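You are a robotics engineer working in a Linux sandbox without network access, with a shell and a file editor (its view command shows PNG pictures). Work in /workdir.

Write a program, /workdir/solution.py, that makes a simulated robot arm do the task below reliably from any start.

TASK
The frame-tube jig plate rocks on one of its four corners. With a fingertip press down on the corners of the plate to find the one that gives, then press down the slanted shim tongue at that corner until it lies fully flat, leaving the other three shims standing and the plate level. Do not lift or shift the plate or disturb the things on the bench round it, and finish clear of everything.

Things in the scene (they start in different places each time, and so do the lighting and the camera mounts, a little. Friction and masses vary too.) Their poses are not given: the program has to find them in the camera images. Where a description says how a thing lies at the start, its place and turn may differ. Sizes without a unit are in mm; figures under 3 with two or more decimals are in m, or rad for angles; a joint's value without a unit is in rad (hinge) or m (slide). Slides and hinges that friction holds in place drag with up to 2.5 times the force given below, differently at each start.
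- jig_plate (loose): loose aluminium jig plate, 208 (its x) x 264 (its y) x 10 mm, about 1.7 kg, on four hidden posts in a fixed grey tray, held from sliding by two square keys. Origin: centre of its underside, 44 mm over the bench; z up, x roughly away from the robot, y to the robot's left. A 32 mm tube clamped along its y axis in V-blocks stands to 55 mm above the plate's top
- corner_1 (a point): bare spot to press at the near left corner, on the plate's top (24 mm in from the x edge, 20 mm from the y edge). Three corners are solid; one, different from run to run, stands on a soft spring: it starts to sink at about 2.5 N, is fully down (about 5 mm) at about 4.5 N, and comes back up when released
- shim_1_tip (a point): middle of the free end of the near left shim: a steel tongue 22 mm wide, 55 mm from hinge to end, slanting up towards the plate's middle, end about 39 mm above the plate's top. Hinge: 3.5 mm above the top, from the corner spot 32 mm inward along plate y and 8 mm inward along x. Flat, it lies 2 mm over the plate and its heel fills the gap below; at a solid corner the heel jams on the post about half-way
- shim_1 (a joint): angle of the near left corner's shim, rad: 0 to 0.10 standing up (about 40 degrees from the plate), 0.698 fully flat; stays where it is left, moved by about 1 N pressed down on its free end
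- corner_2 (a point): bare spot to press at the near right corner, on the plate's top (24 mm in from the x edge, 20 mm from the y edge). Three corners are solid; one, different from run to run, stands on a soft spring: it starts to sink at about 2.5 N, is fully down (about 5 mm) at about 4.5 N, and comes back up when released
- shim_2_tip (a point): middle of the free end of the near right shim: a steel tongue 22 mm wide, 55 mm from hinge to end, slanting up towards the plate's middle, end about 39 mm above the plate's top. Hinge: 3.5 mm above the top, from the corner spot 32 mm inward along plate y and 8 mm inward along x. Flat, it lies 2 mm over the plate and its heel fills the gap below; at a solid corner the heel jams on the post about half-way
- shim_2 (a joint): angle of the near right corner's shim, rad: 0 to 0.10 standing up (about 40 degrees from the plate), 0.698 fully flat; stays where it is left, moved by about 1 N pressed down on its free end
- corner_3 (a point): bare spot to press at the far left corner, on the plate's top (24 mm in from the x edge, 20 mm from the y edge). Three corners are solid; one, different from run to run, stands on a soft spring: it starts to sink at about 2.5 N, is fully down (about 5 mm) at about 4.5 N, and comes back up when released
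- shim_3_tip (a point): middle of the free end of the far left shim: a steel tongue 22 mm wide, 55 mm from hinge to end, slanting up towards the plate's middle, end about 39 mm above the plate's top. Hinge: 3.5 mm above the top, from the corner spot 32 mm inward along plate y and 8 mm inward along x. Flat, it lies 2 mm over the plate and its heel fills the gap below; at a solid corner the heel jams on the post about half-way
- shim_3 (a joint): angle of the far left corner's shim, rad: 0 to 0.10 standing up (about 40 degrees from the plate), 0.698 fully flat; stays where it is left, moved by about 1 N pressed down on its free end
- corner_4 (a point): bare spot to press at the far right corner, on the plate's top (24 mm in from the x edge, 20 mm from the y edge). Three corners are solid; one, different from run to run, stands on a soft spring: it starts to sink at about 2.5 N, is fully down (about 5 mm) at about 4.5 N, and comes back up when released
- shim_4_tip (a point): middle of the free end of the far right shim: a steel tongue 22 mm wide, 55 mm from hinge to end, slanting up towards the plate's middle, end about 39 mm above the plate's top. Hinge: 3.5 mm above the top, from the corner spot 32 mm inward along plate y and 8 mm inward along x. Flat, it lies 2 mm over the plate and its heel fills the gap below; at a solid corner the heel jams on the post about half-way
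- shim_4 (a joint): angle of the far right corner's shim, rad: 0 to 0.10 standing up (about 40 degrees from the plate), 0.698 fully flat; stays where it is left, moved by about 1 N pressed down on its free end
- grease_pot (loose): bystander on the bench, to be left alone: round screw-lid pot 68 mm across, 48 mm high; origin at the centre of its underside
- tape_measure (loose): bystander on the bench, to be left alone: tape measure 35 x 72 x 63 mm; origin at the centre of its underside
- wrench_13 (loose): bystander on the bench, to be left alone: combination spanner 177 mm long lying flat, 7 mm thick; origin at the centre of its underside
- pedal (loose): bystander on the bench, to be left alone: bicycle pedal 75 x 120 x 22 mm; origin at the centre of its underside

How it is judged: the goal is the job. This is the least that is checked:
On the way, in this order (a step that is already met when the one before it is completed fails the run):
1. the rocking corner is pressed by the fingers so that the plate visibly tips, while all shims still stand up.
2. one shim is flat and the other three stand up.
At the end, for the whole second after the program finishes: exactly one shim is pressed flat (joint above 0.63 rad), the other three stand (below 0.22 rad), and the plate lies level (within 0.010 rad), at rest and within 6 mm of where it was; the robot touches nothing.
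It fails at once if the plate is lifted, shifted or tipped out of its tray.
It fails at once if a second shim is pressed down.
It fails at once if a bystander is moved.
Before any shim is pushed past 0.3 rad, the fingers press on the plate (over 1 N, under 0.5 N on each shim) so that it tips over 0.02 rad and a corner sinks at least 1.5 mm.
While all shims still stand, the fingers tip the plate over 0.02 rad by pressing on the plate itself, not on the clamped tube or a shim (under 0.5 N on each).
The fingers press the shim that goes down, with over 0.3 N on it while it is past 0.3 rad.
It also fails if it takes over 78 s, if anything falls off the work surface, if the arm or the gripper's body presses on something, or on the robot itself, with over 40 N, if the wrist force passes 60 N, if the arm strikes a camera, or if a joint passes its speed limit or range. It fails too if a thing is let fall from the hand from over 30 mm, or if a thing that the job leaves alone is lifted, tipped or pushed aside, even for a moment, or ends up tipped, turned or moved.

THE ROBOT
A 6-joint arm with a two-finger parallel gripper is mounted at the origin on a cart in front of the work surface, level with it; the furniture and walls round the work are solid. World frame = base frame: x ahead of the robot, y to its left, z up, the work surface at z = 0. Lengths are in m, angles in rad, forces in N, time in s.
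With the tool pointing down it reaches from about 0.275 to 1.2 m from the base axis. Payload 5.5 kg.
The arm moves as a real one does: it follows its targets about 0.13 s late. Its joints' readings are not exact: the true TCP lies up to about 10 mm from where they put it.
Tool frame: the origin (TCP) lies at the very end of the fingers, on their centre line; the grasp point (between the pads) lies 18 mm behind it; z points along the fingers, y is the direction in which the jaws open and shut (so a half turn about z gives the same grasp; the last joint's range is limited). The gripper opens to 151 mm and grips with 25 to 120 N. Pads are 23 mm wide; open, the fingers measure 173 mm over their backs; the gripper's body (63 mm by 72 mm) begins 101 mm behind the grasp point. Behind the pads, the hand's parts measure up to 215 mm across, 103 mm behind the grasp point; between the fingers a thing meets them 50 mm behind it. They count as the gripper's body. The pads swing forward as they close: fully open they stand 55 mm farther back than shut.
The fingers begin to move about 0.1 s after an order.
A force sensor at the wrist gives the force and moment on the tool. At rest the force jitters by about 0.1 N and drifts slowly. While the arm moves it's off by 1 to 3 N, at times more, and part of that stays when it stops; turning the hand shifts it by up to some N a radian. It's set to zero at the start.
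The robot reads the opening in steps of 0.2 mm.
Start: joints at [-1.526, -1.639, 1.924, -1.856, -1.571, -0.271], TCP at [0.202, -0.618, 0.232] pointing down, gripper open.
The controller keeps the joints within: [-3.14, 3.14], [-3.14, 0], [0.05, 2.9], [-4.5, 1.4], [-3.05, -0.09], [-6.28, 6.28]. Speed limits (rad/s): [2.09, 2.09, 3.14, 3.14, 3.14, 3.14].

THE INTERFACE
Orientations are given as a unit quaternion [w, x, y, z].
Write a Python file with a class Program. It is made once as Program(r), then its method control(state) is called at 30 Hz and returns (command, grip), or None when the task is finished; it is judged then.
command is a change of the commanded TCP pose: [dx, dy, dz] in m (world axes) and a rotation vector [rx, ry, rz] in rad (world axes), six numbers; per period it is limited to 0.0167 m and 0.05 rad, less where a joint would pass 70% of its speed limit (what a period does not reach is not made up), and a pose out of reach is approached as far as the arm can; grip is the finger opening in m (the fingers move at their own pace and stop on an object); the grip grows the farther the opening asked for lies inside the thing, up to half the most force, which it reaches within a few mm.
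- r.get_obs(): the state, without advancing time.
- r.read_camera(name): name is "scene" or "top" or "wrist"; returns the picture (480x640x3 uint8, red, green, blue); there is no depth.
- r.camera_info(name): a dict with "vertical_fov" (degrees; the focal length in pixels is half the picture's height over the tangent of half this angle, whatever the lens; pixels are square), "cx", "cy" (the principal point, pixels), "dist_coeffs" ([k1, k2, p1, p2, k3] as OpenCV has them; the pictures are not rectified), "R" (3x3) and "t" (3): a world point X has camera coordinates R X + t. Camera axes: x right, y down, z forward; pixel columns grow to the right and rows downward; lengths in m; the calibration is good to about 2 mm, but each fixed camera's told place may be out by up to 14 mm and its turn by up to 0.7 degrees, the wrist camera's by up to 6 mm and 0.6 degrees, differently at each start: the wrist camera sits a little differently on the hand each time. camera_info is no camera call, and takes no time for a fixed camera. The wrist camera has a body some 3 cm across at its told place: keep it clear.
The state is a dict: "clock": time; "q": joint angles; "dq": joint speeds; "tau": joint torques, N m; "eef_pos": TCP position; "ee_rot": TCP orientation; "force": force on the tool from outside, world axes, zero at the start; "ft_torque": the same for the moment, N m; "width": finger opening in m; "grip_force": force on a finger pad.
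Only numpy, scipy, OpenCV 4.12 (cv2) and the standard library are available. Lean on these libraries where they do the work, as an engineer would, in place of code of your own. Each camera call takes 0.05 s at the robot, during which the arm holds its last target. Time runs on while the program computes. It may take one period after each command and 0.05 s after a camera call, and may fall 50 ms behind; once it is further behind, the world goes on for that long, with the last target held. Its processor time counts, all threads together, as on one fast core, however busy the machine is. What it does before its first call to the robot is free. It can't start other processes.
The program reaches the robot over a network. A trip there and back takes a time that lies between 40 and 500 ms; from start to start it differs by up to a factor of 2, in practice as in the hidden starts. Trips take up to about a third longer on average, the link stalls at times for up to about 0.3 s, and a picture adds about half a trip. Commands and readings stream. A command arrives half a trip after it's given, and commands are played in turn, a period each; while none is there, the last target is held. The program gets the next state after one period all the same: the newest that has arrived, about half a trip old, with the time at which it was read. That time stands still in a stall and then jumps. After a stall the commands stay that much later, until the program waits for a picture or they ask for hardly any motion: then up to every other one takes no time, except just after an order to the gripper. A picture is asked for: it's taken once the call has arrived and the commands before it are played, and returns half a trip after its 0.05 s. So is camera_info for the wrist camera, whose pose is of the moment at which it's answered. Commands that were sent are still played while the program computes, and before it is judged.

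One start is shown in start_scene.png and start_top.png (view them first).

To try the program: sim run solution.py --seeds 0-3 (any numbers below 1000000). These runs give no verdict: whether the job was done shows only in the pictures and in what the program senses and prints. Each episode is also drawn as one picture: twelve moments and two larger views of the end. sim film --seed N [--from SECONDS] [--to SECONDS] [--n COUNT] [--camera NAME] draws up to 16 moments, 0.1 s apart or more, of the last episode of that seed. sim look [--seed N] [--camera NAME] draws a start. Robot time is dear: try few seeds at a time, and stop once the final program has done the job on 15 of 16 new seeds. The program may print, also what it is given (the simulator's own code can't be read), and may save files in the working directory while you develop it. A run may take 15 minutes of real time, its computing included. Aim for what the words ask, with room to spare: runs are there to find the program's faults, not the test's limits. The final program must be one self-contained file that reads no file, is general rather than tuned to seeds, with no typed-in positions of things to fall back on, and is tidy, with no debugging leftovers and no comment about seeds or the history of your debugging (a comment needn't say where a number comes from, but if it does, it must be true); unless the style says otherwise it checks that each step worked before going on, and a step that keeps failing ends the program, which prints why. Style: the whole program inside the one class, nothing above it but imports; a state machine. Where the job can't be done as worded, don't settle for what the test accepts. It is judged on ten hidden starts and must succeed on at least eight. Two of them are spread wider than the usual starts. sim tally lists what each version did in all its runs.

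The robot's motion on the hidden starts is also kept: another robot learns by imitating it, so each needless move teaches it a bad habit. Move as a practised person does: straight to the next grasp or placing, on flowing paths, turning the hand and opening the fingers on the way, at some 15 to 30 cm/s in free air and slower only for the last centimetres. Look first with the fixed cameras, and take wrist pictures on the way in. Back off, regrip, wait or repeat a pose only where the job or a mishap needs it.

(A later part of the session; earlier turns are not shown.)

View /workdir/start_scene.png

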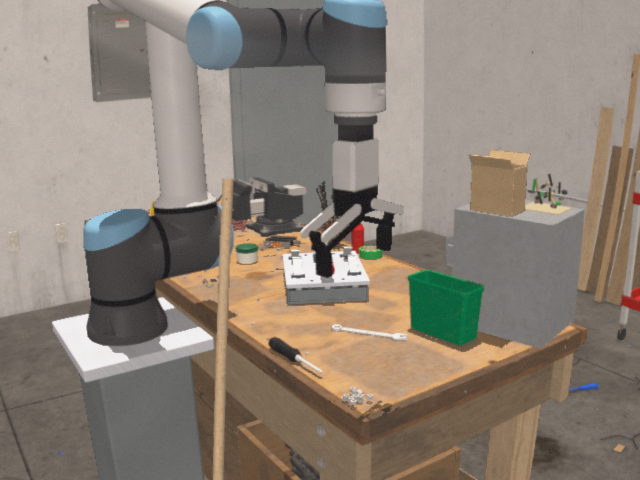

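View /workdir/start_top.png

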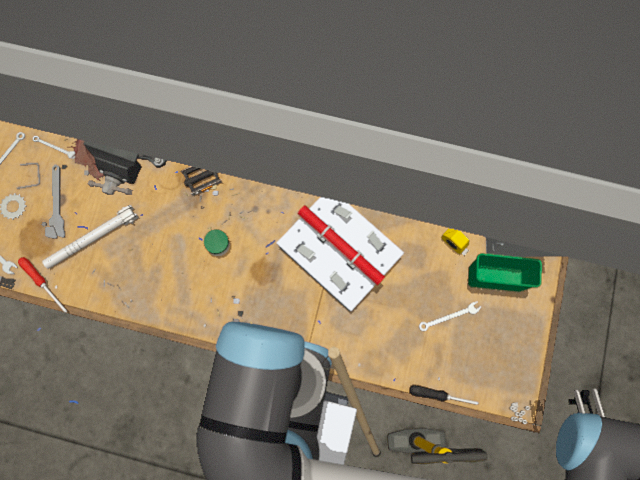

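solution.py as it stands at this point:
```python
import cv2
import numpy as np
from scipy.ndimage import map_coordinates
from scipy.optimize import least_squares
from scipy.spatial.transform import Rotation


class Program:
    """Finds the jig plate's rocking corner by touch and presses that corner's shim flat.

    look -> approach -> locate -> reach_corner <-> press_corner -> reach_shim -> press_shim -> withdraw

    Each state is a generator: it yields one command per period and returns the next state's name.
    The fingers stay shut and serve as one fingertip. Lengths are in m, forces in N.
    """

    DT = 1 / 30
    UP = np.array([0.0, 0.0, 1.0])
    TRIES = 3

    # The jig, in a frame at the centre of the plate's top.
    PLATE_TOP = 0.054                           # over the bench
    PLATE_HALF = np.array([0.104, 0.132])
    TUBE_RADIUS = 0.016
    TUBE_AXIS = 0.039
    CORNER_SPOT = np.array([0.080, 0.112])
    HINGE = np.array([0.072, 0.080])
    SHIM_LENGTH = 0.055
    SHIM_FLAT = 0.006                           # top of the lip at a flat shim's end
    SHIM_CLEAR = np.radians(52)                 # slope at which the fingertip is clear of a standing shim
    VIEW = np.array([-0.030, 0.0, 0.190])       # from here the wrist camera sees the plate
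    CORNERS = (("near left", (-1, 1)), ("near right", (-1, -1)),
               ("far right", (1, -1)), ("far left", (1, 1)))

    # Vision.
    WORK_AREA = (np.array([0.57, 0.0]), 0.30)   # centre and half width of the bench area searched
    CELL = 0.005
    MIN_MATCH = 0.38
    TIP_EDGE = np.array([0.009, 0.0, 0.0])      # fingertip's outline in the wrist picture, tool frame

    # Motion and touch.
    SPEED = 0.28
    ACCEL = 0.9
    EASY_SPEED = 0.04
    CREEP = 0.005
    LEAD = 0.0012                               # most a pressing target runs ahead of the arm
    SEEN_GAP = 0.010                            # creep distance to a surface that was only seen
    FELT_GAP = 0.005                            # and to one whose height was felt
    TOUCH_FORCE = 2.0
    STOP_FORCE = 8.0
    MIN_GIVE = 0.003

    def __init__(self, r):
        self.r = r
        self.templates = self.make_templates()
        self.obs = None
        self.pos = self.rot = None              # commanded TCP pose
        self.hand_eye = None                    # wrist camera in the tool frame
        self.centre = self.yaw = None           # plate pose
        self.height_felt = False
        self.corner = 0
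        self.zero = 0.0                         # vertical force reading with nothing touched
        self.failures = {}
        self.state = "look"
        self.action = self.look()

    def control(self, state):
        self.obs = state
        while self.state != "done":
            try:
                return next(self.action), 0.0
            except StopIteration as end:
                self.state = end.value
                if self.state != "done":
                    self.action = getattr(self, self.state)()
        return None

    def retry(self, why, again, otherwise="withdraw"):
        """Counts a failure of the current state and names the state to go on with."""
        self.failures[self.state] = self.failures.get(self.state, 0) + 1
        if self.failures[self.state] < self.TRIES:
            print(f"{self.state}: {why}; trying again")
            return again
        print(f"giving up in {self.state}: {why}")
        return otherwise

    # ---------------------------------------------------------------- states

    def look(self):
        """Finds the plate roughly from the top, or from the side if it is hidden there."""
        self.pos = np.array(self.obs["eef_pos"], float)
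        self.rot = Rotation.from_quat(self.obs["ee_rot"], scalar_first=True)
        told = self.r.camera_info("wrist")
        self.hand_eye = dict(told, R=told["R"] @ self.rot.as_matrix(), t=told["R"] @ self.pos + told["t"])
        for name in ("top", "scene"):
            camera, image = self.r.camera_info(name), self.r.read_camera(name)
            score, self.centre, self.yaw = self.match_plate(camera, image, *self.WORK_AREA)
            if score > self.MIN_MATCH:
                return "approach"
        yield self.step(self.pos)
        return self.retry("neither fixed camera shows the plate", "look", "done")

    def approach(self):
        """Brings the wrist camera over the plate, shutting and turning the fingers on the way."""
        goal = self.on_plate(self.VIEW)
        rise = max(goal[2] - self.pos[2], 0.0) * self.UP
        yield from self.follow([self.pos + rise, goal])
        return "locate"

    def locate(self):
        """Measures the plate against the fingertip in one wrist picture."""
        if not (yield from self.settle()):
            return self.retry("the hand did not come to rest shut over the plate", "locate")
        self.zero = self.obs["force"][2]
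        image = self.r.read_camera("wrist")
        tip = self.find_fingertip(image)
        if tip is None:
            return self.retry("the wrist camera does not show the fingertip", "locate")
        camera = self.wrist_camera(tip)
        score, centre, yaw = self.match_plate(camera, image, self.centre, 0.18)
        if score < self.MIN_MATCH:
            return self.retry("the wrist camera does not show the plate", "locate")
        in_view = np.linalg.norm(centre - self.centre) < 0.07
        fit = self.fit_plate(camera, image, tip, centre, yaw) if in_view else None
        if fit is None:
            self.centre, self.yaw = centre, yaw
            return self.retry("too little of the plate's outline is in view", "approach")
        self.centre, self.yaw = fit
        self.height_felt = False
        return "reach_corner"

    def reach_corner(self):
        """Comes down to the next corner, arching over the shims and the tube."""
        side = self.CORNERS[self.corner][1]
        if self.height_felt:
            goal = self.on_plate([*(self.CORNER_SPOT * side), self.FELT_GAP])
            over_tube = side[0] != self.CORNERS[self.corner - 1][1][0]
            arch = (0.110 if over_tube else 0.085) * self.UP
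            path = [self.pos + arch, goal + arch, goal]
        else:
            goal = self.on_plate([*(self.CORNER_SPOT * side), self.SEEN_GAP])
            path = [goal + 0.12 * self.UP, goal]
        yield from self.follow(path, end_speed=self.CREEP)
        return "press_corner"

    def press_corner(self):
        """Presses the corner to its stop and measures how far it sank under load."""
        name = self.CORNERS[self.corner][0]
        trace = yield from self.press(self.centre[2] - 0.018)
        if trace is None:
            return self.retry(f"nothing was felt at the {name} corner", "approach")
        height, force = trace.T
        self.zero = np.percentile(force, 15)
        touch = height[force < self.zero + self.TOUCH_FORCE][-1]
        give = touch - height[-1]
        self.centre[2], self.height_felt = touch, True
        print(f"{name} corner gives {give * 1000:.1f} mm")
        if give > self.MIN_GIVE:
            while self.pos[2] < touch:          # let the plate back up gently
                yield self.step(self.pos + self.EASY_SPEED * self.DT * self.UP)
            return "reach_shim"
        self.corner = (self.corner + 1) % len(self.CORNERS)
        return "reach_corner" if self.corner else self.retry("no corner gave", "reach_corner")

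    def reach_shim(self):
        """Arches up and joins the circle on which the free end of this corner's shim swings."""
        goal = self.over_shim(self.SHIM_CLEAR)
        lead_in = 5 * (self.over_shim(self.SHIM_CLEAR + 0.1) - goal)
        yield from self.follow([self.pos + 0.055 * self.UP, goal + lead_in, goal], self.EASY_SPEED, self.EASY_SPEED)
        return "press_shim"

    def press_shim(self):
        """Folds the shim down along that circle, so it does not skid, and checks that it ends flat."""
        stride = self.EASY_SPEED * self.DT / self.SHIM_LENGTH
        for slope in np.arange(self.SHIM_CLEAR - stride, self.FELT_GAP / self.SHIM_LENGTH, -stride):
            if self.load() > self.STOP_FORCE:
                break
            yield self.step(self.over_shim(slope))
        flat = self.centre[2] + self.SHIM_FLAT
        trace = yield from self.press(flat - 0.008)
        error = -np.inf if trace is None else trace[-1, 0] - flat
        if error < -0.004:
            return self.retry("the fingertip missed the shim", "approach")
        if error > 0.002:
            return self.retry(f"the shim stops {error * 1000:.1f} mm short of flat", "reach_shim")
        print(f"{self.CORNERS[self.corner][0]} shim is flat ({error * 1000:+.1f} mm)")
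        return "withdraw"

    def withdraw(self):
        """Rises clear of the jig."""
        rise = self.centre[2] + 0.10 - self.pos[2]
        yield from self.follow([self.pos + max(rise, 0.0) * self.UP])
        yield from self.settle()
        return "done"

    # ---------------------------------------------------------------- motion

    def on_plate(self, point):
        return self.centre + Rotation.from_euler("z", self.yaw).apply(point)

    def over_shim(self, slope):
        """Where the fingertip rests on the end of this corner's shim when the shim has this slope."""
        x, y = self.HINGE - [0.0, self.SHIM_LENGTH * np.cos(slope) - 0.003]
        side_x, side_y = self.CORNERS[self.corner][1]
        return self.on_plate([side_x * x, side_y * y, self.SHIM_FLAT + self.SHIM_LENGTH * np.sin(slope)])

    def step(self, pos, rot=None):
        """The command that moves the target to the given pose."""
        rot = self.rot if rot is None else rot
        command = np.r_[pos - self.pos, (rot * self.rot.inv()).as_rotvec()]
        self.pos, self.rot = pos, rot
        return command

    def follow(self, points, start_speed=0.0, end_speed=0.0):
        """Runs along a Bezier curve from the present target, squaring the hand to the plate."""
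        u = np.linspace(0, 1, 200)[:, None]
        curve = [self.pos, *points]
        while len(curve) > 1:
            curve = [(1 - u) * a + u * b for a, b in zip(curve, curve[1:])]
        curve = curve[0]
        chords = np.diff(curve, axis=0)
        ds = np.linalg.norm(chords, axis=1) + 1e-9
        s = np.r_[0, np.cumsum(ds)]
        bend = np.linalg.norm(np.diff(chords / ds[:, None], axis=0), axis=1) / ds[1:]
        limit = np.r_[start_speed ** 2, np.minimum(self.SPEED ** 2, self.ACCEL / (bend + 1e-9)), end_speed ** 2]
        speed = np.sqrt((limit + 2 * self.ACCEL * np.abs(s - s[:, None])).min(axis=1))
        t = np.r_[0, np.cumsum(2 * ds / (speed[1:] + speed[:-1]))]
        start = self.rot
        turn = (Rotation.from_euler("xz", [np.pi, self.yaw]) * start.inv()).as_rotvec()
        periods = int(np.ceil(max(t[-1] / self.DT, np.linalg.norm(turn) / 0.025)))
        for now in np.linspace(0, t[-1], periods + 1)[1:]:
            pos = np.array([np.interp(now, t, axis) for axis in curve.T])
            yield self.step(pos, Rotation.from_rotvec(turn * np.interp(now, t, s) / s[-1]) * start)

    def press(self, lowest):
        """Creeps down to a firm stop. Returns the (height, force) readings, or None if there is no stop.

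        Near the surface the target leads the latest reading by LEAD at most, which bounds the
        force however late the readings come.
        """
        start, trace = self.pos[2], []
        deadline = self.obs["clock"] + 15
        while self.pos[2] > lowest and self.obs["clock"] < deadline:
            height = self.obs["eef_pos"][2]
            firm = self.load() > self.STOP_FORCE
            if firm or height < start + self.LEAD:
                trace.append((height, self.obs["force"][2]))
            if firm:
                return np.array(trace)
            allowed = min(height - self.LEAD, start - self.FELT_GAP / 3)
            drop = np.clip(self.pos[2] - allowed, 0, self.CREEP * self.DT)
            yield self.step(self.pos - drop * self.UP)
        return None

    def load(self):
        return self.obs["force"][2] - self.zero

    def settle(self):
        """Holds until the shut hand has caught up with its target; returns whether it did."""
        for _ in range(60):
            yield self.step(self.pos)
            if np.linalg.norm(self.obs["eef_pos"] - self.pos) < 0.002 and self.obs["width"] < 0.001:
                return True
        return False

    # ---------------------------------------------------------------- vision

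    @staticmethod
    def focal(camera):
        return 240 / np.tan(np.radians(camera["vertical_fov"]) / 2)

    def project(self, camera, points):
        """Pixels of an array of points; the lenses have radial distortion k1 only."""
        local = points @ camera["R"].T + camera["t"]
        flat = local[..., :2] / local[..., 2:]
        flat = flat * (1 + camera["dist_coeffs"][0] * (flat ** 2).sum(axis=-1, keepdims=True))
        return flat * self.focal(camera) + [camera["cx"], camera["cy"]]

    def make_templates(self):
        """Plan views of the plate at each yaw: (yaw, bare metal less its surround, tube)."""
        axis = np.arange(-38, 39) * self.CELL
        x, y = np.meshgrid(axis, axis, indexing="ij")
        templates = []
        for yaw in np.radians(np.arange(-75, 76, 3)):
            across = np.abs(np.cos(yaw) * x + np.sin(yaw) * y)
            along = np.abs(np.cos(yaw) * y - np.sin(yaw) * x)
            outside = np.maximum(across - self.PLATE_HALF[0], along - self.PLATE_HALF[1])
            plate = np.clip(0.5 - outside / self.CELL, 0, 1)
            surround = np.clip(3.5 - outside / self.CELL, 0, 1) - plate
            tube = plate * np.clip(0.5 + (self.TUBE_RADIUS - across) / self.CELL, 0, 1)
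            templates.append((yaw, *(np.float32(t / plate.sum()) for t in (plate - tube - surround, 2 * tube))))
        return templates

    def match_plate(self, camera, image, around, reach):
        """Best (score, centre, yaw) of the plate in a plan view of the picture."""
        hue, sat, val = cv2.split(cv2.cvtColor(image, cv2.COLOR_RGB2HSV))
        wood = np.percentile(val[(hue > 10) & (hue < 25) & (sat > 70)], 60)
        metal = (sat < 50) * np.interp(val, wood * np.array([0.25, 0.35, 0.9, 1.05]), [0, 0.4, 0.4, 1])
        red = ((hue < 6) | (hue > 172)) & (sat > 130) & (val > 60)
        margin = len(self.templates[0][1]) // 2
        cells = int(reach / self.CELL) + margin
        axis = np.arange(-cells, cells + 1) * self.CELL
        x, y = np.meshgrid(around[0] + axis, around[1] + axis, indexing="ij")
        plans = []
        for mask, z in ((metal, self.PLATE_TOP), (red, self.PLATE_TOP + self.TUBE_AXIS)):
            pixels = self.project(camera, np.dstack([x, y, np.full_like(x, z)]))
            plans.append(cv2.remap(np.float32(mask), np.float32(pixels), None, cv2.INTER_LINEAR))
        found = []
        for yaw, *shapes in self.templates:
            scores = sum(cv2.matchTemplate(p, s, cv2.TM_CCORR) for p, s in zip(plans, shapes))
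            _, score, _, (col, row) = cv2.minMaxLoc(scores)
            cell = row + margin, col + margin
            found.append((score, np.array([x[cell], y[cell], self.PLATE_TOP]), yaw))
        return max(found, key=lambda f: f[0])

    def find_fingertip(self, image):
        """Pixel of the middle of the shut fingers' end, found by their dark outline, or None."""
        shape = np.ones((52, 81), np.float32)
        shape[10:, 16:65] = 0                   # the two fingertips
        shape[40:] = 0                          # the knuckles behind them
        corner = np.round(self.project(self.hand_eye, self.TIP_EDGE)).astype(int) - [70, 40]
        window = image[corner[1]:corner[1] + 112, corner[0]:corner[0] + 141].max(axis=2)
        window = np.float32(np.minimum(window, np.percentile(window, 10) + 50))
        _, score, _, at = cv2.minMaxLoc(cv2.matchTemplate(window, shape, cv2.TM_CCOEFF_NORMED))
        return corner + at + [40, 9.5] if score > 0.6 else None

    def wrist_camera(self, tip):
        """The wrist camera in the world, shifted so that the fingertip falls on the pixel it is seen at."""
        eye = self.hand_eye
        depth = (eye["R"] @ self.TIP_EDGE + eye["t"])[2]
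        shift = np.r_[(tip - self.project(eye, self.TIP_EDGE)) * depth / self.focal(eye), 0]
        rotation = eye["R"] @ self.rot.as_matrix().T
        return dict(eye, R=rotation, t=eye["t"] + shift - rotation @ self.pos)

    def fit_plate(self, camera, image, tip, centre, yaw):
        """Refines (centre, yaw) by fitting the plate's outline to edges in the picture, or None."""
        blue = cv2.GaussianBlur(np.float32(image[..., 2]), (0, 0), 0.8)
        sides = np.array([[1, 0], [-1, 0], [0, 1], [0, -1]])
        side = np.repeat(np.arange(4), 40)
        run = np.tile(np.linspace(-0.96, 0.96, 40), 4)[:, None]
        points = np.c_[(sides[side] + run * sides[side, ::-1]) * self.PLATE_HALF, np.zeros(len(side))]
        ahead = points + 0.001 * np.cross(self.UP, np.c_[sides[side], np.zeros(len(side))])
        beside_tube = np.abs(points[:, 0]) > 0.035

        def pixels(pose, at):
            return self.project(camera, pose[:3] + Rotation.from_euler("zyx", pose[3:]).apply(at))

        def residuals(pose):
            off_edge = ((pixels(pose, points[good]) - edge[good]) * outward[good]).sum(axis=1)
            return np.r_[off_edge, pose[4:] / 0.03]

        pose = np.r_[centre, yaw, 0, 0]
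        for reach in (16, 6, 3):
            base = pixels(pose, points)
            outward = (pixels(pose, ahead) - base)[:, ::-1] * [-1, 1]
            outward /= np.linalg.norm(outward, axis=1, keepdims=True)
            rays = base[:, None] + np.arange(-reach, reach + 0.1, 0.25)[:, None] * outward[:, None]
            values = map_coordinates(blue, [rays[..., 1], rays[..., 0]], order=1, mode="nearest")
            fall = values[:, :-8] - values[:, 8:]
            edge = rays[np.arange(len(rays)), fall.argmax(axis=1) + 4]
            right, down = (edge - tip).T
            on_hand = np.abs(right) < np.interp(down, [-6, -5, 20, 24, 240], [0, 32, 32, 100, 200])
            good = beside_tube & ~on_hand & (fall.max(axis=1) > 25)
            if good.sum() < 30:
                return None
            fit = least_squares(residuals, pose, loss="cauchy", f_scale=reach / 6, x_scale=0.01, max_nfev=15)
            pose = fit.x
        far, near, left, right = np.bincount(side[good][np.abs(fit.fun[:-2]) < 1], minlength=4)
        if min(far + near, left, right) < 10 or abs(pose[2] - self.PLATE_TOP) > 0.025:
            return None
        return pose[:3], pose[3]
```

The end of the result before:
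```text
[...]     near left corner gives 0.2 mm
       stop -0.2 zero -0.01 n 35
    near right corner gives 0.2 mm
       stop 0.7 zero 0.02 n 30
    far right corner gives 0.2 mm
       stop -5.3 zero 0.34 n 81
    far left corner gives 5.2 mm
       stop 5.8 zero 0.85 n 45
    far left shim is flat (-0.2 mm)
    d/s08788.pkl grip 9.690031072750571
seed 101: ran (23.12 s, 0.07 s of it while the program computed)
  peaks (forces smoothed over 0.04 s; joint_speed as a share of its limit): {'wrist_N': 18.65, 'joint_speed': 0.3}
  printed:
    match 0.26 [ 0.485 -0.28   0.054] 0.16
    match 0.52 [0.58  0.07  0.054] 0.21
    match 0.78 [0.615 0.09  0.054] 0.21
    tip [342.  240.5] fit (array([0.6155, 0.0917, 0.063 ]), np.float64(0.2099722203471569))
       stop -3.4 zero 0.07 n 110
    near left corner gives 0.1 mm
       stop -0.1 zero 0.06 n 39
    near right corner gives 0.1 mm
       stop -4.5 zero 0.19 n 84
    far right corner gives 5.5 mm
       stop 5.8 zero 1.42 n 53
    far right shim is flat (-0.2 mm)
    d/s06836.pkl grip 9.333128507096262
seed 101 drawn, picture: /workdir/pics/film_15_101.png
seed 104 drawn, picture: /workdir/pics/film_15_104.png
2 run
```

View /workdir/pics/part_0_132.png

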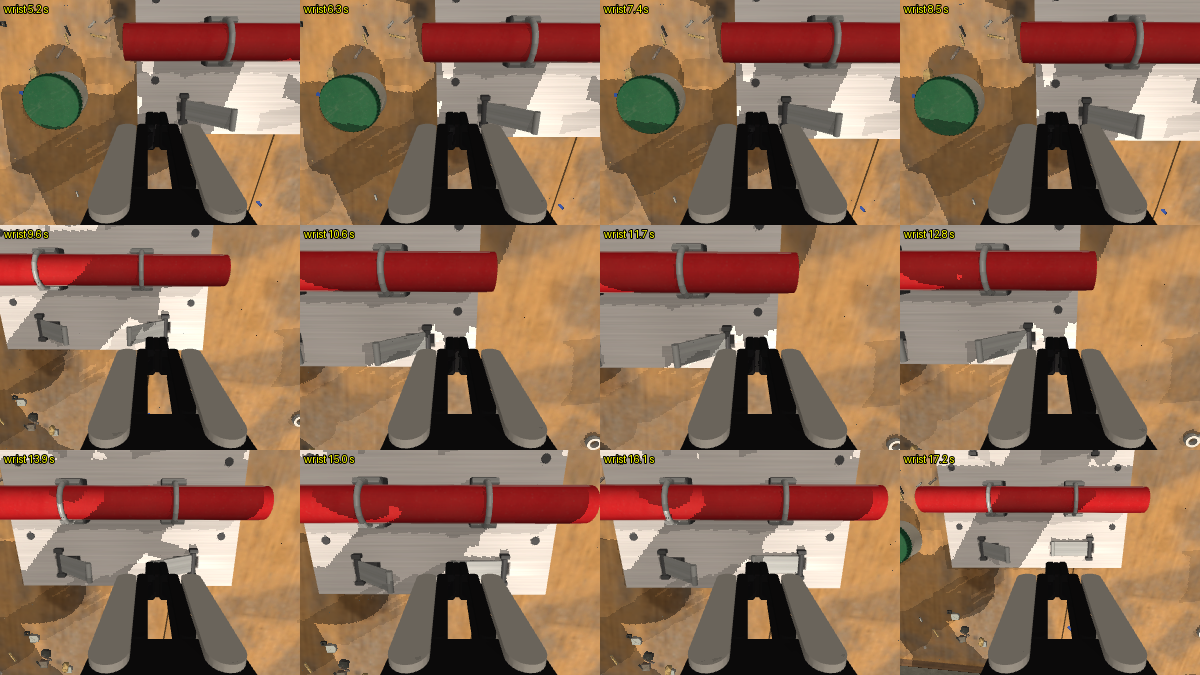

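```bash
cd /workdir; sed -i 's/SEEN_GAP = 0.010 /SEEN_GAP = 0.009 /' solution.py; sed -n 1,275p solution.py; sim run solution.py --seeds 500-507
```

```text
import cv2
import numpy as np
from scipy.ndimage import map_coordinates
from scipy.optimize import least_squares
from scipy.spatial.transform import Rotation


class Program:
    """Finds the jig plate's rocking corner by touch and presses that corner's shim flat.

    look -> approach -> locate -> reach_corner <-> press_corner -> reach_shim -> press_shim -> withdraw

    Each state is a generator: it yields one command per period and returns the next state's name.
    The fingers stay shut and serve as one fingertip. Lengths are in m, forces in N.
    """

    DT = 1 / 30
    UP = np.array([0.0, 0.0, 1.0])
    TRIES = 3

    # The jig, in a frame at the centre of the plate's top.
    PLATE_TOP = 0.054                           # over the bench
    PLATE_HALF = np.array([0.104, 0.132])
    TUBE_RADIUS = 0.016
    TUBE_AXIS = 0.039
    CORNER_SPOT = np.array([0.080, 0.112])
    HINGE = np.array([0.072, 0.080])
    SHIM_LENGTH = 0.055
    SHIM_FLAT = 0.006                           # top of the lip at a flat shim's end
    SHIM_CLEAR = np.radians(52)                 # slope at which the fingertip is clear of a standing shim
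    VIEW = np.array([-0.030, 0.0, 0.190])       # from here the wrist camera sees the plate
    CORNERS = (("near left", (-1, 1)), ("near right", (-1, -1)),
               ("far right", (1, -1)), ("far left", (1, 1)))

    # Vision.
    WORK_AREA = (np.array([0.57, 0.0]), 0.30)   # centre and half width of the bench area searched
    CELL = 0.005
    MIN_MATCH = 0.38
    TIP_EDGE = np.array([0.009, 0.0, 0.0])      # fingertip's outline in the wrist picture, tool frame

    # Motion and touch.
    SPEED = 0.28
    ACCEL = 0.9
    EASY_SPEED = 0.04
    CREEP = 0.005
    LEAD = 0.0012                               # most a pressing target runs ahead of the arm
    SEEN_GAP = 0.009                            # creep distance to a surface that was only seen
    FELT_GAP = 0.005                            # and to one whose height was felt
    TOUCH_FORCE = 2.0
    STOP_FORCE = 8.0
    MIN_GIVE = 0.003

    def __init__(self, r):
        self.r = r
        self.templates = self.make_templates()
        self.obs = None
        self.pos = self.rot = None              # commanded TCP pose
        self.hand_eye = None                    # wrist camera in the tool frame
        self.centre = self.yaw = None           # plate pose
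        self.height_felt = False
        self.corner = 0
        self.zero = 0.0                         # vertical force reading with nothing touched
        self.failures = {}
        self.state = "look"
        self.action = self.look()

    def control(self, state):
        self.obs = state
        while self.state != "done":
            try:
                return next(self.action), 0.0
            except StopIteration as end:
                self.state = end.value
                if self.state != "done":
                    self.action = getattr(self, self.state)()
        return None

    def retry(self, why, again, otherwise="withdraw"):
        """Counts a failure of the current state and names the state to go on with."""
        self.failures[self.state] = self.failures.get(self.state, 0) + 1
        if self.failures[self.state] < self.TRIES:
            print(f"{self.state}: {why}; trying again")
            return again
        print(f"giving up in {self.state}: {why}")
        return otherwise

    # ---------------------------------------------------------------- states

    def look(self):
        """Finds the plate roughly from the top, or from the side if it is hidden there."""
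        self.pos = np.array(self.obs["eef_pos"], float)
        self.rot = Rotation.from_quat(self.obs["ee_rot"], scalar_first=True)
        told = self.r.camera_info("wrist")
        self.hand_eye = dict(told, R=told["R"] @ self.rot.as_matrix(), t=told["R"] @ self.pos + told["t"])
        for name in ("top", "scene"):
            camera, image = self.r.camera_info(name), self.r.read_camera(name)
            score, self.centre, self.yaw = self.match_plate(camera, image, *self.WORK_AREA)
            if score > self.MIN_MATCH:
                return "approach"
        yield self.step(self.pos)
        return self.retry("neither fixed camera shows the plate", "look", "done")

    def approach(self):
        """Brings the wrist camera over the plate, shutting and turning the fingers on the way."""
        goal = self.on_plate(self.VIEW)
        rise = max(goal[2] - self.pos[2], 0.0) * self.UP
        yield from self.follow([self.pos + rise, goal])
        return "locate"

    def locate(self):
        """Measures the plate against the fingertip in one wrist picture."""
        if not (yield from self.settle()):
            return self.retry("the hand did not come to rest shut over the plate", "locate")
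        self.zero = self.obs["force"][2]
        image = self.r.read_camera("wrist")
        tip = self.find_fingertip(image)
        if tip is None:
            return self.retry("the wrist camera does not show the fingertip", "locate")
        camera = self.wrist_camera(tip)
        score, centre, yaw = self.match_plate(camera, image, self.centre, 0.18)
        if score < self.MIN_MATCH:
            return self.retry("the wrist camera does not show the plate", "locate")
        in_view = np.linalg.norm(centre - self.centre) < 0.07
        fit = self.fit_plate(camera, image, tip, centre, yaw) if in_view else None
        if fit is None:
            self.centre, self.yaw = centre, yaw
            return self.retry("too little of the plate's outline is in view", "approach")
        self.centre, self.yaw = fit
        self.height_felt = False
        return "reach_corner"

    def reach_corner(self):
        """Comes down to the next corner, arching over the shims and the tube."""
        side = self.CORNERS[self.corner][1]
        if self.height_felt:
            goal = self.on_plate([*(self.CORNER_SPOT * side), self.FELT_GAP])
            over_tube = side[0] != self.CORNERS[self.corner - 1][1][0]
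            arch = (0.110 if over_tube else 0.085) * self.UP
            path = [self.pos + arch, goal + arch, goal]
        else:
            goal = self.on_plate([*(self.CORNER_SPOT * side), self.SEEN_GAP])
            path = [goal + 0.12 * self.UP, goal]
        yield from self.follow(path, end_speed=self.CREEP)
        return "press_corner"

    def press_corner(self):
        """Presses the corner to its stop and measures how far it sank under load."""
        name = self.CORNERS[self.corner][0]
        trace = yield from self.press(self.centre[2] - 0.018)
        if trace is None:
            return self.retry(f"nothing was felt at the {name} corner", "approach")
        height, force = trace.T
        self.zero = np.percentile(force, 15)
        touch = height[force < self.zero + self.TOUCH_FORCE][-1]
        give = touch - height[-1]
        self.centre[2], self.height_felt = touch, True
        print(f"{name} corner gives {give * 1000:.1f} mm")
        if give > self.MIN_GIVE:
            while self.pos[2] < touch:          # let the plate back up gently
                yield self.step(self.pos + self.EASY_SPEED * self.DT * self.UP)
            return "reach_shim"
        self.corner = (self.corner + 1) % len(self.CORNERS)
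        return "reach_corner" if self.corner else self.retry("no corner gave", "reach_corner")

    def reach_shim(self):
        """Arches up and joins the circle on which the free end of this corner's shim swings."""
        goal = self.over_shim(self.SHIM_CLEAR)
        lead_in = 5 * (self.over_shim(self.SHIM_CLEAR + 0.1) - goal)
        yield from self.follow([self.pos + 0.055 * self.UP, goal + lead_in, goal], self.EASY_SPEED, self.EASY_SPEED)
        return "press_shim"

    def press_shim(self):
        """Folds the shim down along that circle, so it does not skid, and checks that it ends flat."""
        stride = self.EASY_SPEED * self.DT / self.SHIM_LENGTH
        for slope in np.arange(self.SHIM_CLEAR - stride, self.FELT_GAP / self.SHIM_LENGTH, -stride):
            if self.load() > self.STOP_FORCE:
                break
            yield self.step(self.over_shim(slope))
        flat = self.centre[2] + self.SHIM_FLAT
        trace = yield from self.press(flat - 0.008)
        error = -np.inf if trace is None else trace[-1, 0] - flat
        if error < -0.004:
            return self.retry("the fingertip missed the shim", "approach")
        if error > 0.002:
            return self.retry(f"the shim stops {error * 1000:.1f} mm short of flat", "reach_shim")
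        print(f"{self.CORNERS[self.corner][0]} shim is flat ({error * 1000:+.1f} mm)")
        return "withdraw"

    def withdraw(self):
        """Rises clear of the jig."""
        rise = self.centre[2] + 0.10 - self.pos[2]
        yield from self.follow([self.pos + max(rise, 0.0) * self.UP])
        yield from self.settle()
        return "done"

    # ---------------------------------------------------------------- motion

    def on_plate(self, point):
        return self.centre + Rotation.from_euler("z", self.yaw).apply(point)

    def over_shim(self, slope):
        """Where the fingertip rests on the end of this corner's shim when the shim has this slope."""
        x, y = self.HINGE - [0.0, self.SHIM_LENGTH * np.cos(slope) - 0.003]
        side_x, side_y = self.CORNERS[self.corner][1]
        return self.on_plate([side_x * x, side_y * y, self.SHIM_FLAT + self.SHIM_LENGTH * np.sin(slope)])

    def step(self, pos, rot=None):
        """The command that moves the target to the given pose."""
        rot = self.rot if rot is None else rot
        command = np.r_[pos - self.pos, (rot * self.rot.inv()).as_rotvec()]
        self.pos, self.rot = pos, rot
        return command

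    def follow(self, points, start_speed=0.0, end_speed=0.0):
        """Runs along a Bezier curve from the present target, squaring the hand to the plate."""
        u = np.linspace(0, 1, 200)[:, None]
        curve = [self.pos, *points]
        while len(curve) > 1:
            curve = [(1 - u) * a + u * b for a, b in zip(curve, curve[1:])]
        curve = curve[0]
        chords = np.diff(curve, axis=0)
        ds = np.linalg.norm(chords, axis=1) + 1e-9
        s = np.r_[0, np.cumsum(ds)]
        bend = np.linalg.norm(np.diff(chords / ds[:, None], axis=0), axis=1) / ds[1:]
        limit = np.r_[start_speed ** 2, np.minimum(self.SPEED ** 2, self.ACCEL / (bend + 1e-9)), end_speed ** 2]
        speed = np.sqrt((limit + 2 * self.ACCEL * np.abs(s - s[:, None])).min(axis=1))
        t = np.r_[0, np.cumsum(2 * ds / (speed[1:] + speed[:-1]))]
        start = self.rot
        turn = (Rotation.from_euler("xz", [np.pi, self.yaw]) * start.inv()).as_rotvec()
        periods = int(np.ceil(max(t[-1] / self.DT, np.linalg.norm(turn) / 0.025)))
        for now in np.linspace(0, t[-1], periods + 1)[1:]:
            pos = np.array([np.interp(now, t, axis) for axis in curve.T])
            yield self.step(pos, Rotation.from_rotvec(turn * np.interp(now, t, s) / s[-1]) * start)

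    def press(self, lowest):
        """Creeps down to a firm stop. Returns the (height, force) readings, or None if there is no stop.

        Near the surface the target leads the latest reading by LEAD at most, which bounds the
        force however late the readings come.
        """
        start, trace = self.pos[2], []
        deadline = self.obs["clock"] + 15
        while self.pos[2] > lowest and self.obs["clock"] < deadline:
            height = self.obs["eef_pos"][2]
            firm = self.load() > self.STOP_FORCE
            if firm or height < start + self.LEAD:
                trace.append((height, self.obs["force"][2]))
            if firm:
                return np.array(trace)
            allowed = min(height - self.LEAD, start - self.FELT_GAP / 3)
            drop = np.clip(self.pos[2] - allowed, 0, self.CREEP * self.DT)
            yield self.step(self.pos - drop * self.UP)
        return None

    def load(self):
        return self.obs["force"][2] - self.zero

    def settle(self):
        """Holds until the shut hand has caught up with its target; returns whether it did."""
        for _ in range(60):
            yield self.step(self.pos)
            if np.linalg.norm(self.obs["eef_pos"] - self.pos) < 0.002 and self.obs["width"] < 0.001:
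                return True
        return False

    # ---------------------------------------------------------------- vision

    @staticmethod
    def focal(camera):
        return 240 / np.tan(np.radians(camera["vertical_fov"]) / 2)

    def project(self, camera, points):
        """Pixels of an array of points; the lenses have radial distortion k1 only."""
        local = points @ camera["R"].T + camera["t"]
        flat = local[..., :2] / local[..., 2:]
seed 500: ran (20.07 s, 0.11 s of it while the program computed)
  peaks (forces smoothed over 0.04 s; joint_speed as a share of its limit): {'wrist_N': 18.74, 'joint_speed': 0.28}
  printed:
    near left corner gives 0.1 mm
    near right corner gives 0.2 mm
    far right corner gives 5.5 mm
    far right shim is flat (-0.2 mm)
seed 501: ran (19.9 s, 0.07 s of it while the program computed)
  peaks (forces smoothed over 0.04 s; joint_speed as a share of its limit): {'wrist_N': 18.01, 'joint_speed': 0.31}
  printed:
    near left corner gives 0.2 mm
    near right corner gives 5.2 mm
    near right shim is flat (-0.1 mm)
seed 502: ran (20.57 s)
  peaks (forces smoothed over 0.04 s; joint_speed as a share of its limit): {'wrist_N': 21.92, 'joint_speed': 0.32}
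  printed:
    near left corner gives 0.2 mm
    near right corner gives 0.2 mm
    far right corner gives 5.5 mm
    far right shim is flat (-0.5 mm)
seed 503: ran (21.17 s, 0.08 s of it while the program computed)
  peaks (forces smoothed over 0.04 s; joint_speed as a share of its limit): {'wrist_N': 19.99, 'joint_speed': 0.3}
  printed:
    near left corner gives 0.2 mm
    near right corner gives 0.3 mm
    far right corner gives 5.5 mm
    far right shim is flat (-0.2 mm)
seed 504: ran (19.34 s)
  peaks (forces smoothed over 0.04 s; joint_speed as a share of its limit): {'wrist_N': 17.83, 'joint_speed': 0.28}
  printed:
    near left corner gives 0.1 mm
    near right corner gives 0.2 mm
    far right corner gives 5.4 mm
    far right shim is flat (-0.1 mm)
seed 505: ran (20.6 s)
  peaks (forces smoothed over 0.04 s; joint_speed as a share of its limit): {'wrist_N': 22.44, 'joint_speed': 0.31}
  printed:
    near left corner gives 0.2 mm
    near right corner gives 0.3 mm
    far right corner gives 5.4 mm
    far right shim is flat (-0.3 mm)
seed 506: ran (18.95 s, 0.06 s of it while the program computed)
  peaks (forces smoothed over 0.04 s; joint_speed as a share of its limit): {'wrist_N': 17.53, 'joint_speed': 0.31}
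  printed:
    near left corner gives 0.2 mm
    near right corner gives 5.2 mm
    near right shim is flat (-0.2 mm)
seed 507: ran (18.08 s)
  peaks (forces smoothed over 0.04 s; joint_speed as a share of its limit): {'wrist_N': 14.62, 'joint_speed': 0.27}
  printed:
    near left corner gives 0.6 mm
    near right corner gives 5.1 mm
    near right shim is flat (+0.0 mm)
seed 500 drawn, picture: /workdir/pics/film_23_500.png
seed 501 drawn, picture: /workdir/pics/film_23_501.png
seed 502 drawn, picture: /workdir/pics/film_23_502.png
seed 503 drawn, picture: /workdir/pics/film_23_503.png
seed 504 drawn, picture: /workdir/pics/film_23_504.png
seed 505 drawn, picture: /workdir/pics/film_23_505.png
seed 506 drawn, picture: /workdir/pics/film_23_506.png
seed 507 drawn, picture: /workdir/pics/film_23_507.png
8 run
```

```bash
cd /workdir; sim run solution.py --seeds 508-515 | grep -v drawn; python3 - <<'E'
import cv2,glob,numpy as np
T=[]
for s in range(500,516):
    im=cv2.imread(glob.glob(f'pics/film_*_{s}.png')[0])[675:1125,:600]
    im=cv2.resize(im,(480,360),interpolation=cv2.INTER_AREA);cv2.putText(im,str(s),(400,350),0,.9,(0,255,255),2);T.append(im)
cv2.imwrite('m.png',np.vstack([np.hstack(T[i:i+4]) for i in range(0,16,4)]))
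E
```

View /workdir/m.png

```text
seed 508: ran (23.77 s, 0.05 s of it while the program computed)
  peaks (forces smoothed over 0.04 s; joint_speed as a share of its limit): {'wrist_N': 18.02, 'joint_speed': 0.28}
  printed:
    near left corner gives 0.2 mm
    near right corner gives 0.3 mm
    far right corner gives 0.2 mm
    far left corner gives 5.3 mm
    far left shim is flat (-0.3 mm)
seed 509: ran (20.42 s)
  peaks (forces smoothed over 0.04 s; joint_speed as a share of its limit): {'wrist_N': 18.55, 'joint_speed': 0.29}
  printed:
    near left corner gives 0.2 mm
    near right corner gives 0.3 mm
    far right corner gives 5.4 mm
    far right shim is flat (-0.2 mm)
seed 510: ran (21.57 s)
  peaks (forces smoothed over 0.04 s; joint_speed as a share of its limit): {'wrist_N': 16.11, 'joint_speed': 0.29}
  printed:
    near left corner gives 0.2 mm
    near right corner gives 0.2 mm
    far right corner gives 5.6 mm
    far right shim is flat (-0.2 mm)
seed 511: ran (17.08 s)
  peaks (forces smoothed over 0.04 s; joint_speed as a share of its limit): {'wrist_N': 16.42, 'joint_speed': 0.29}
  printed:
    near left corner gives 0.2 mm
    near right corner gives 5.2 mm
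    near right shim is flat (-0.2 mm)
seed 512: ran (24.92 s)
  peaks (forces smoothed over 0.04 s; joint_speed as a share of its limit): {'wrist_N': 21.75, 'joint_speed': 0.28}
  printed:
    near left corner gives 0.2 mm
    near right corner gives 0.2 mm
    far right corner gives 0.1 mm
    far left corner gives 5.2 mm
    far left shim is flat (-0.2 mm)
seed 513: ran (15.5 s, 0.06 s of it while the program computed)
  peaks (forces smoothed over 0.04 s; joint_speed as a share of its limit): {'wrist_N': 14.89, 'joint_speed': 0.27}
  printed:
    near left corner gives 5.2 mm
    near left shim is flat (+0.1 mm)
seed 514: ran (25.04 s)
  peaks (forces smoothed over 0.04 s; joint_speed as a share of its limit): {'wrist_N': 22.29, 'joint_speed': 0.28}
  printed:
    near left corner gives 0.2 mm
    near right corner gives 0.3 mm
    far right corner gives 0.2 mm
    far left corner gives 5.3 mm
    far left shim is flat (-0.1 mm)
seed 515: ran (15.99 s)
  peaks (forces smoothed over 0.04 s; joint_speed as a share of its limit): {'wrist_N': 16.39, 'joint_speed': 0.33}
  printed:
    near left corner gives 5.2 mm
    near left shim is flat (-0.0 mm)
8 run
```

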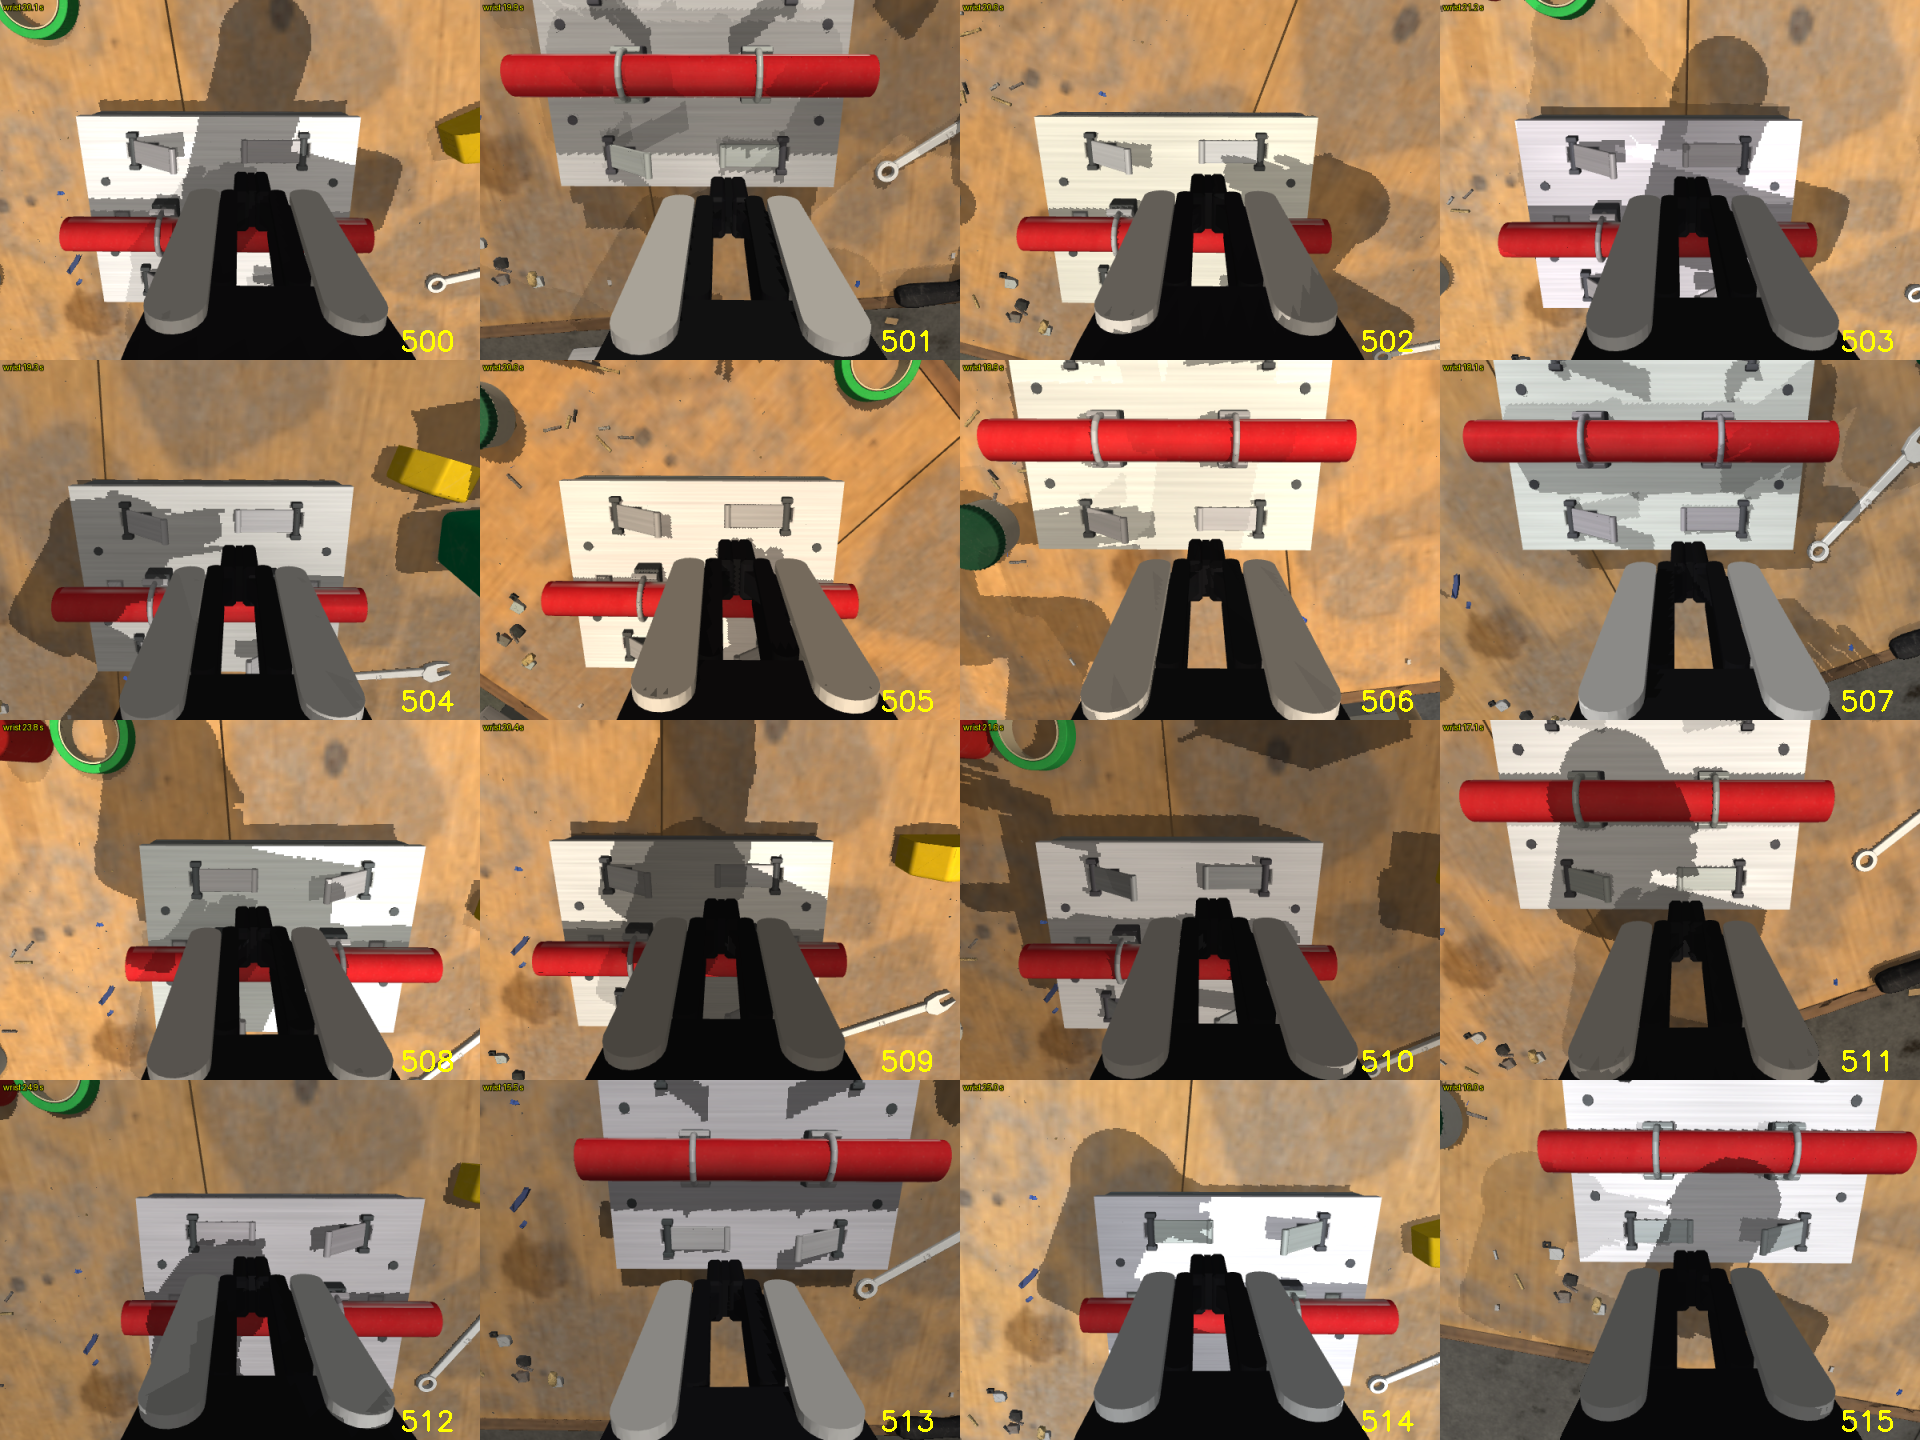

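```bash
cd /workdir; sim film --seed 514 --from 8 --to 24.5 --n 16 --camera wrist; cat > off4.py <<'E'
import pickle,glob,numpy as np
from solution import *
p=Program(None)
for f in glob.glob('d/s*')+glob.glob('d/r0*'):
  o=pickle.load(open(f,'rb'));p.hand_eye=o['eye'];R=[]
  for n,im,p.pos,p.rot in o['pics'][-2:]:
    tip=p.find_fingertip(im);R.append(p.fit_plate(p.wrist_camera(tip),im,tip,o['centre'] if not R else R[0][0],o['yaw']) if R else p.fit_plate(p.wrist_camera(tip),im,tip,*p.match_plate(p.wrist_camera(tip),im,o['centre'],.1)[1:]))
  print(f,R[1] and (((R[1][0]-R[0][0])*1e3).round(1),round(R[1][1]-R[0][1],4)))
E
python3 off4.py; sim tally; cp pics/part_*_514.png m.png
```

View /workdir/m.png

```text
picture: /workdir/pics/part_1_514.png
d/s08788.pkl None
d/s06836.pkl (array([ 0.9, -1.6, -0.1]), np.float64(0.0009))
d/r000_4074.pkl (array([-0.2, -2.4, -1.1]), np.float64(-0.0002))
d/r001_6167.pkl (array([ 1.5, -0.1, -0.5]), np.float64(-0.0023))
version 1, p0.py: 1 runs, on seeds 0; peak wrist force 0 N, highest fall 0 mm, largest shift of a thing to be left alone 0 mm
version 2, p1.py: 3 runs, on seeds 0-2; peak wrist force 2 N, highest fall 0 mm, largest shift of a thing to be left alone 0 mm
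version 3, dbg.py: 2 runs, on seeds 0-1; peak wrist force 42 N, highest fall 0 mm, largest shift of a thing to be left alone 1 mm
version 4, dbg.py: 4 runs, on seeds 2,111,117,129; peak wrist force 23 N, highest fall 0 mm, largest shift of a thing to be left alone 1 mm
version 5, dbg.py: 3 runs, on seeds 111,113,132; peak wrist force 21 N, highest fall 0 mm, largest shift of a thing to be left alone 1 mm
version 6, dbg2.py: 2 runs, on seeds 101,104; peak wrist force 19 N, highest fall 0 mm, largest shift of a thing to be left alone 1 mm
version 7, solution.py as it stands: 16 runs, on seeds 500-515; peak wrist force 22 N, highest fall 0 mm, largest shift of a thing to be left alone 1 mm
```

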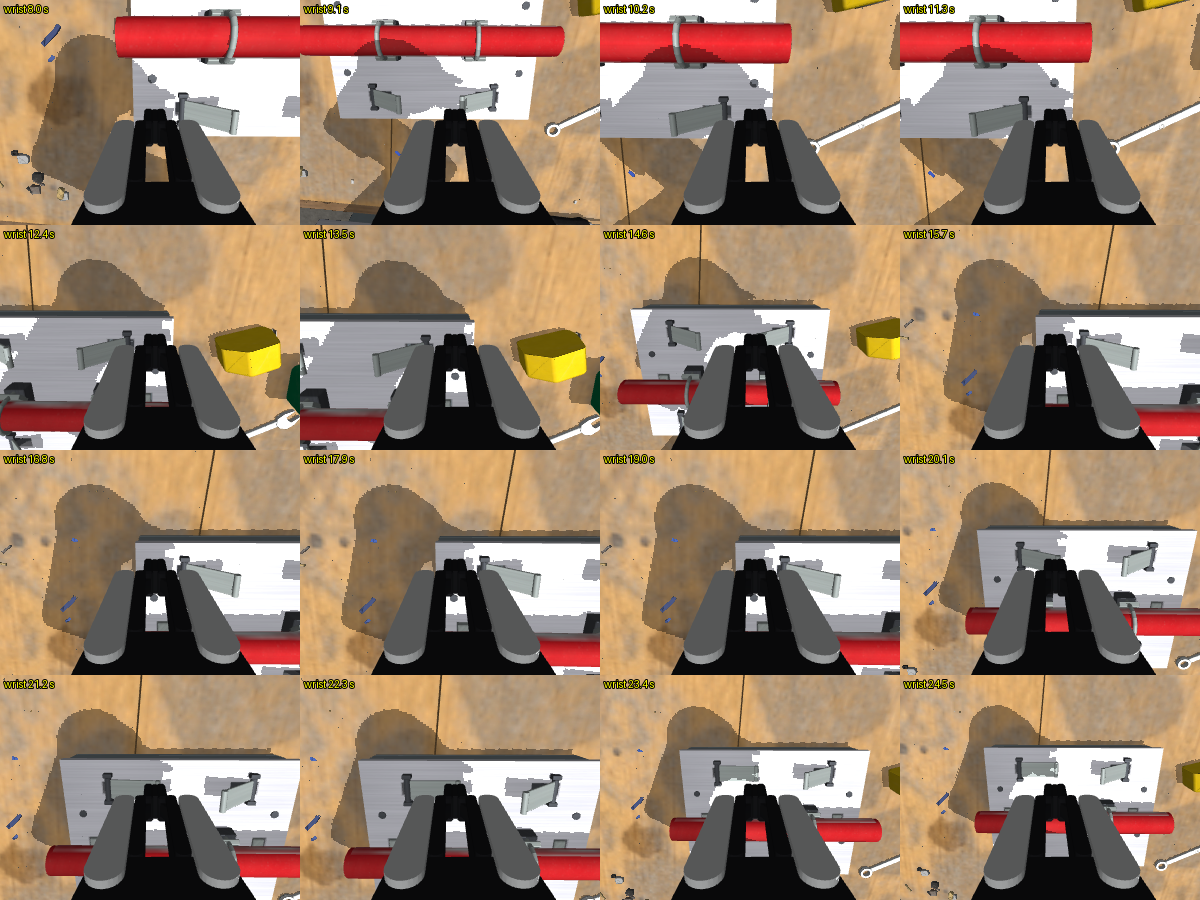

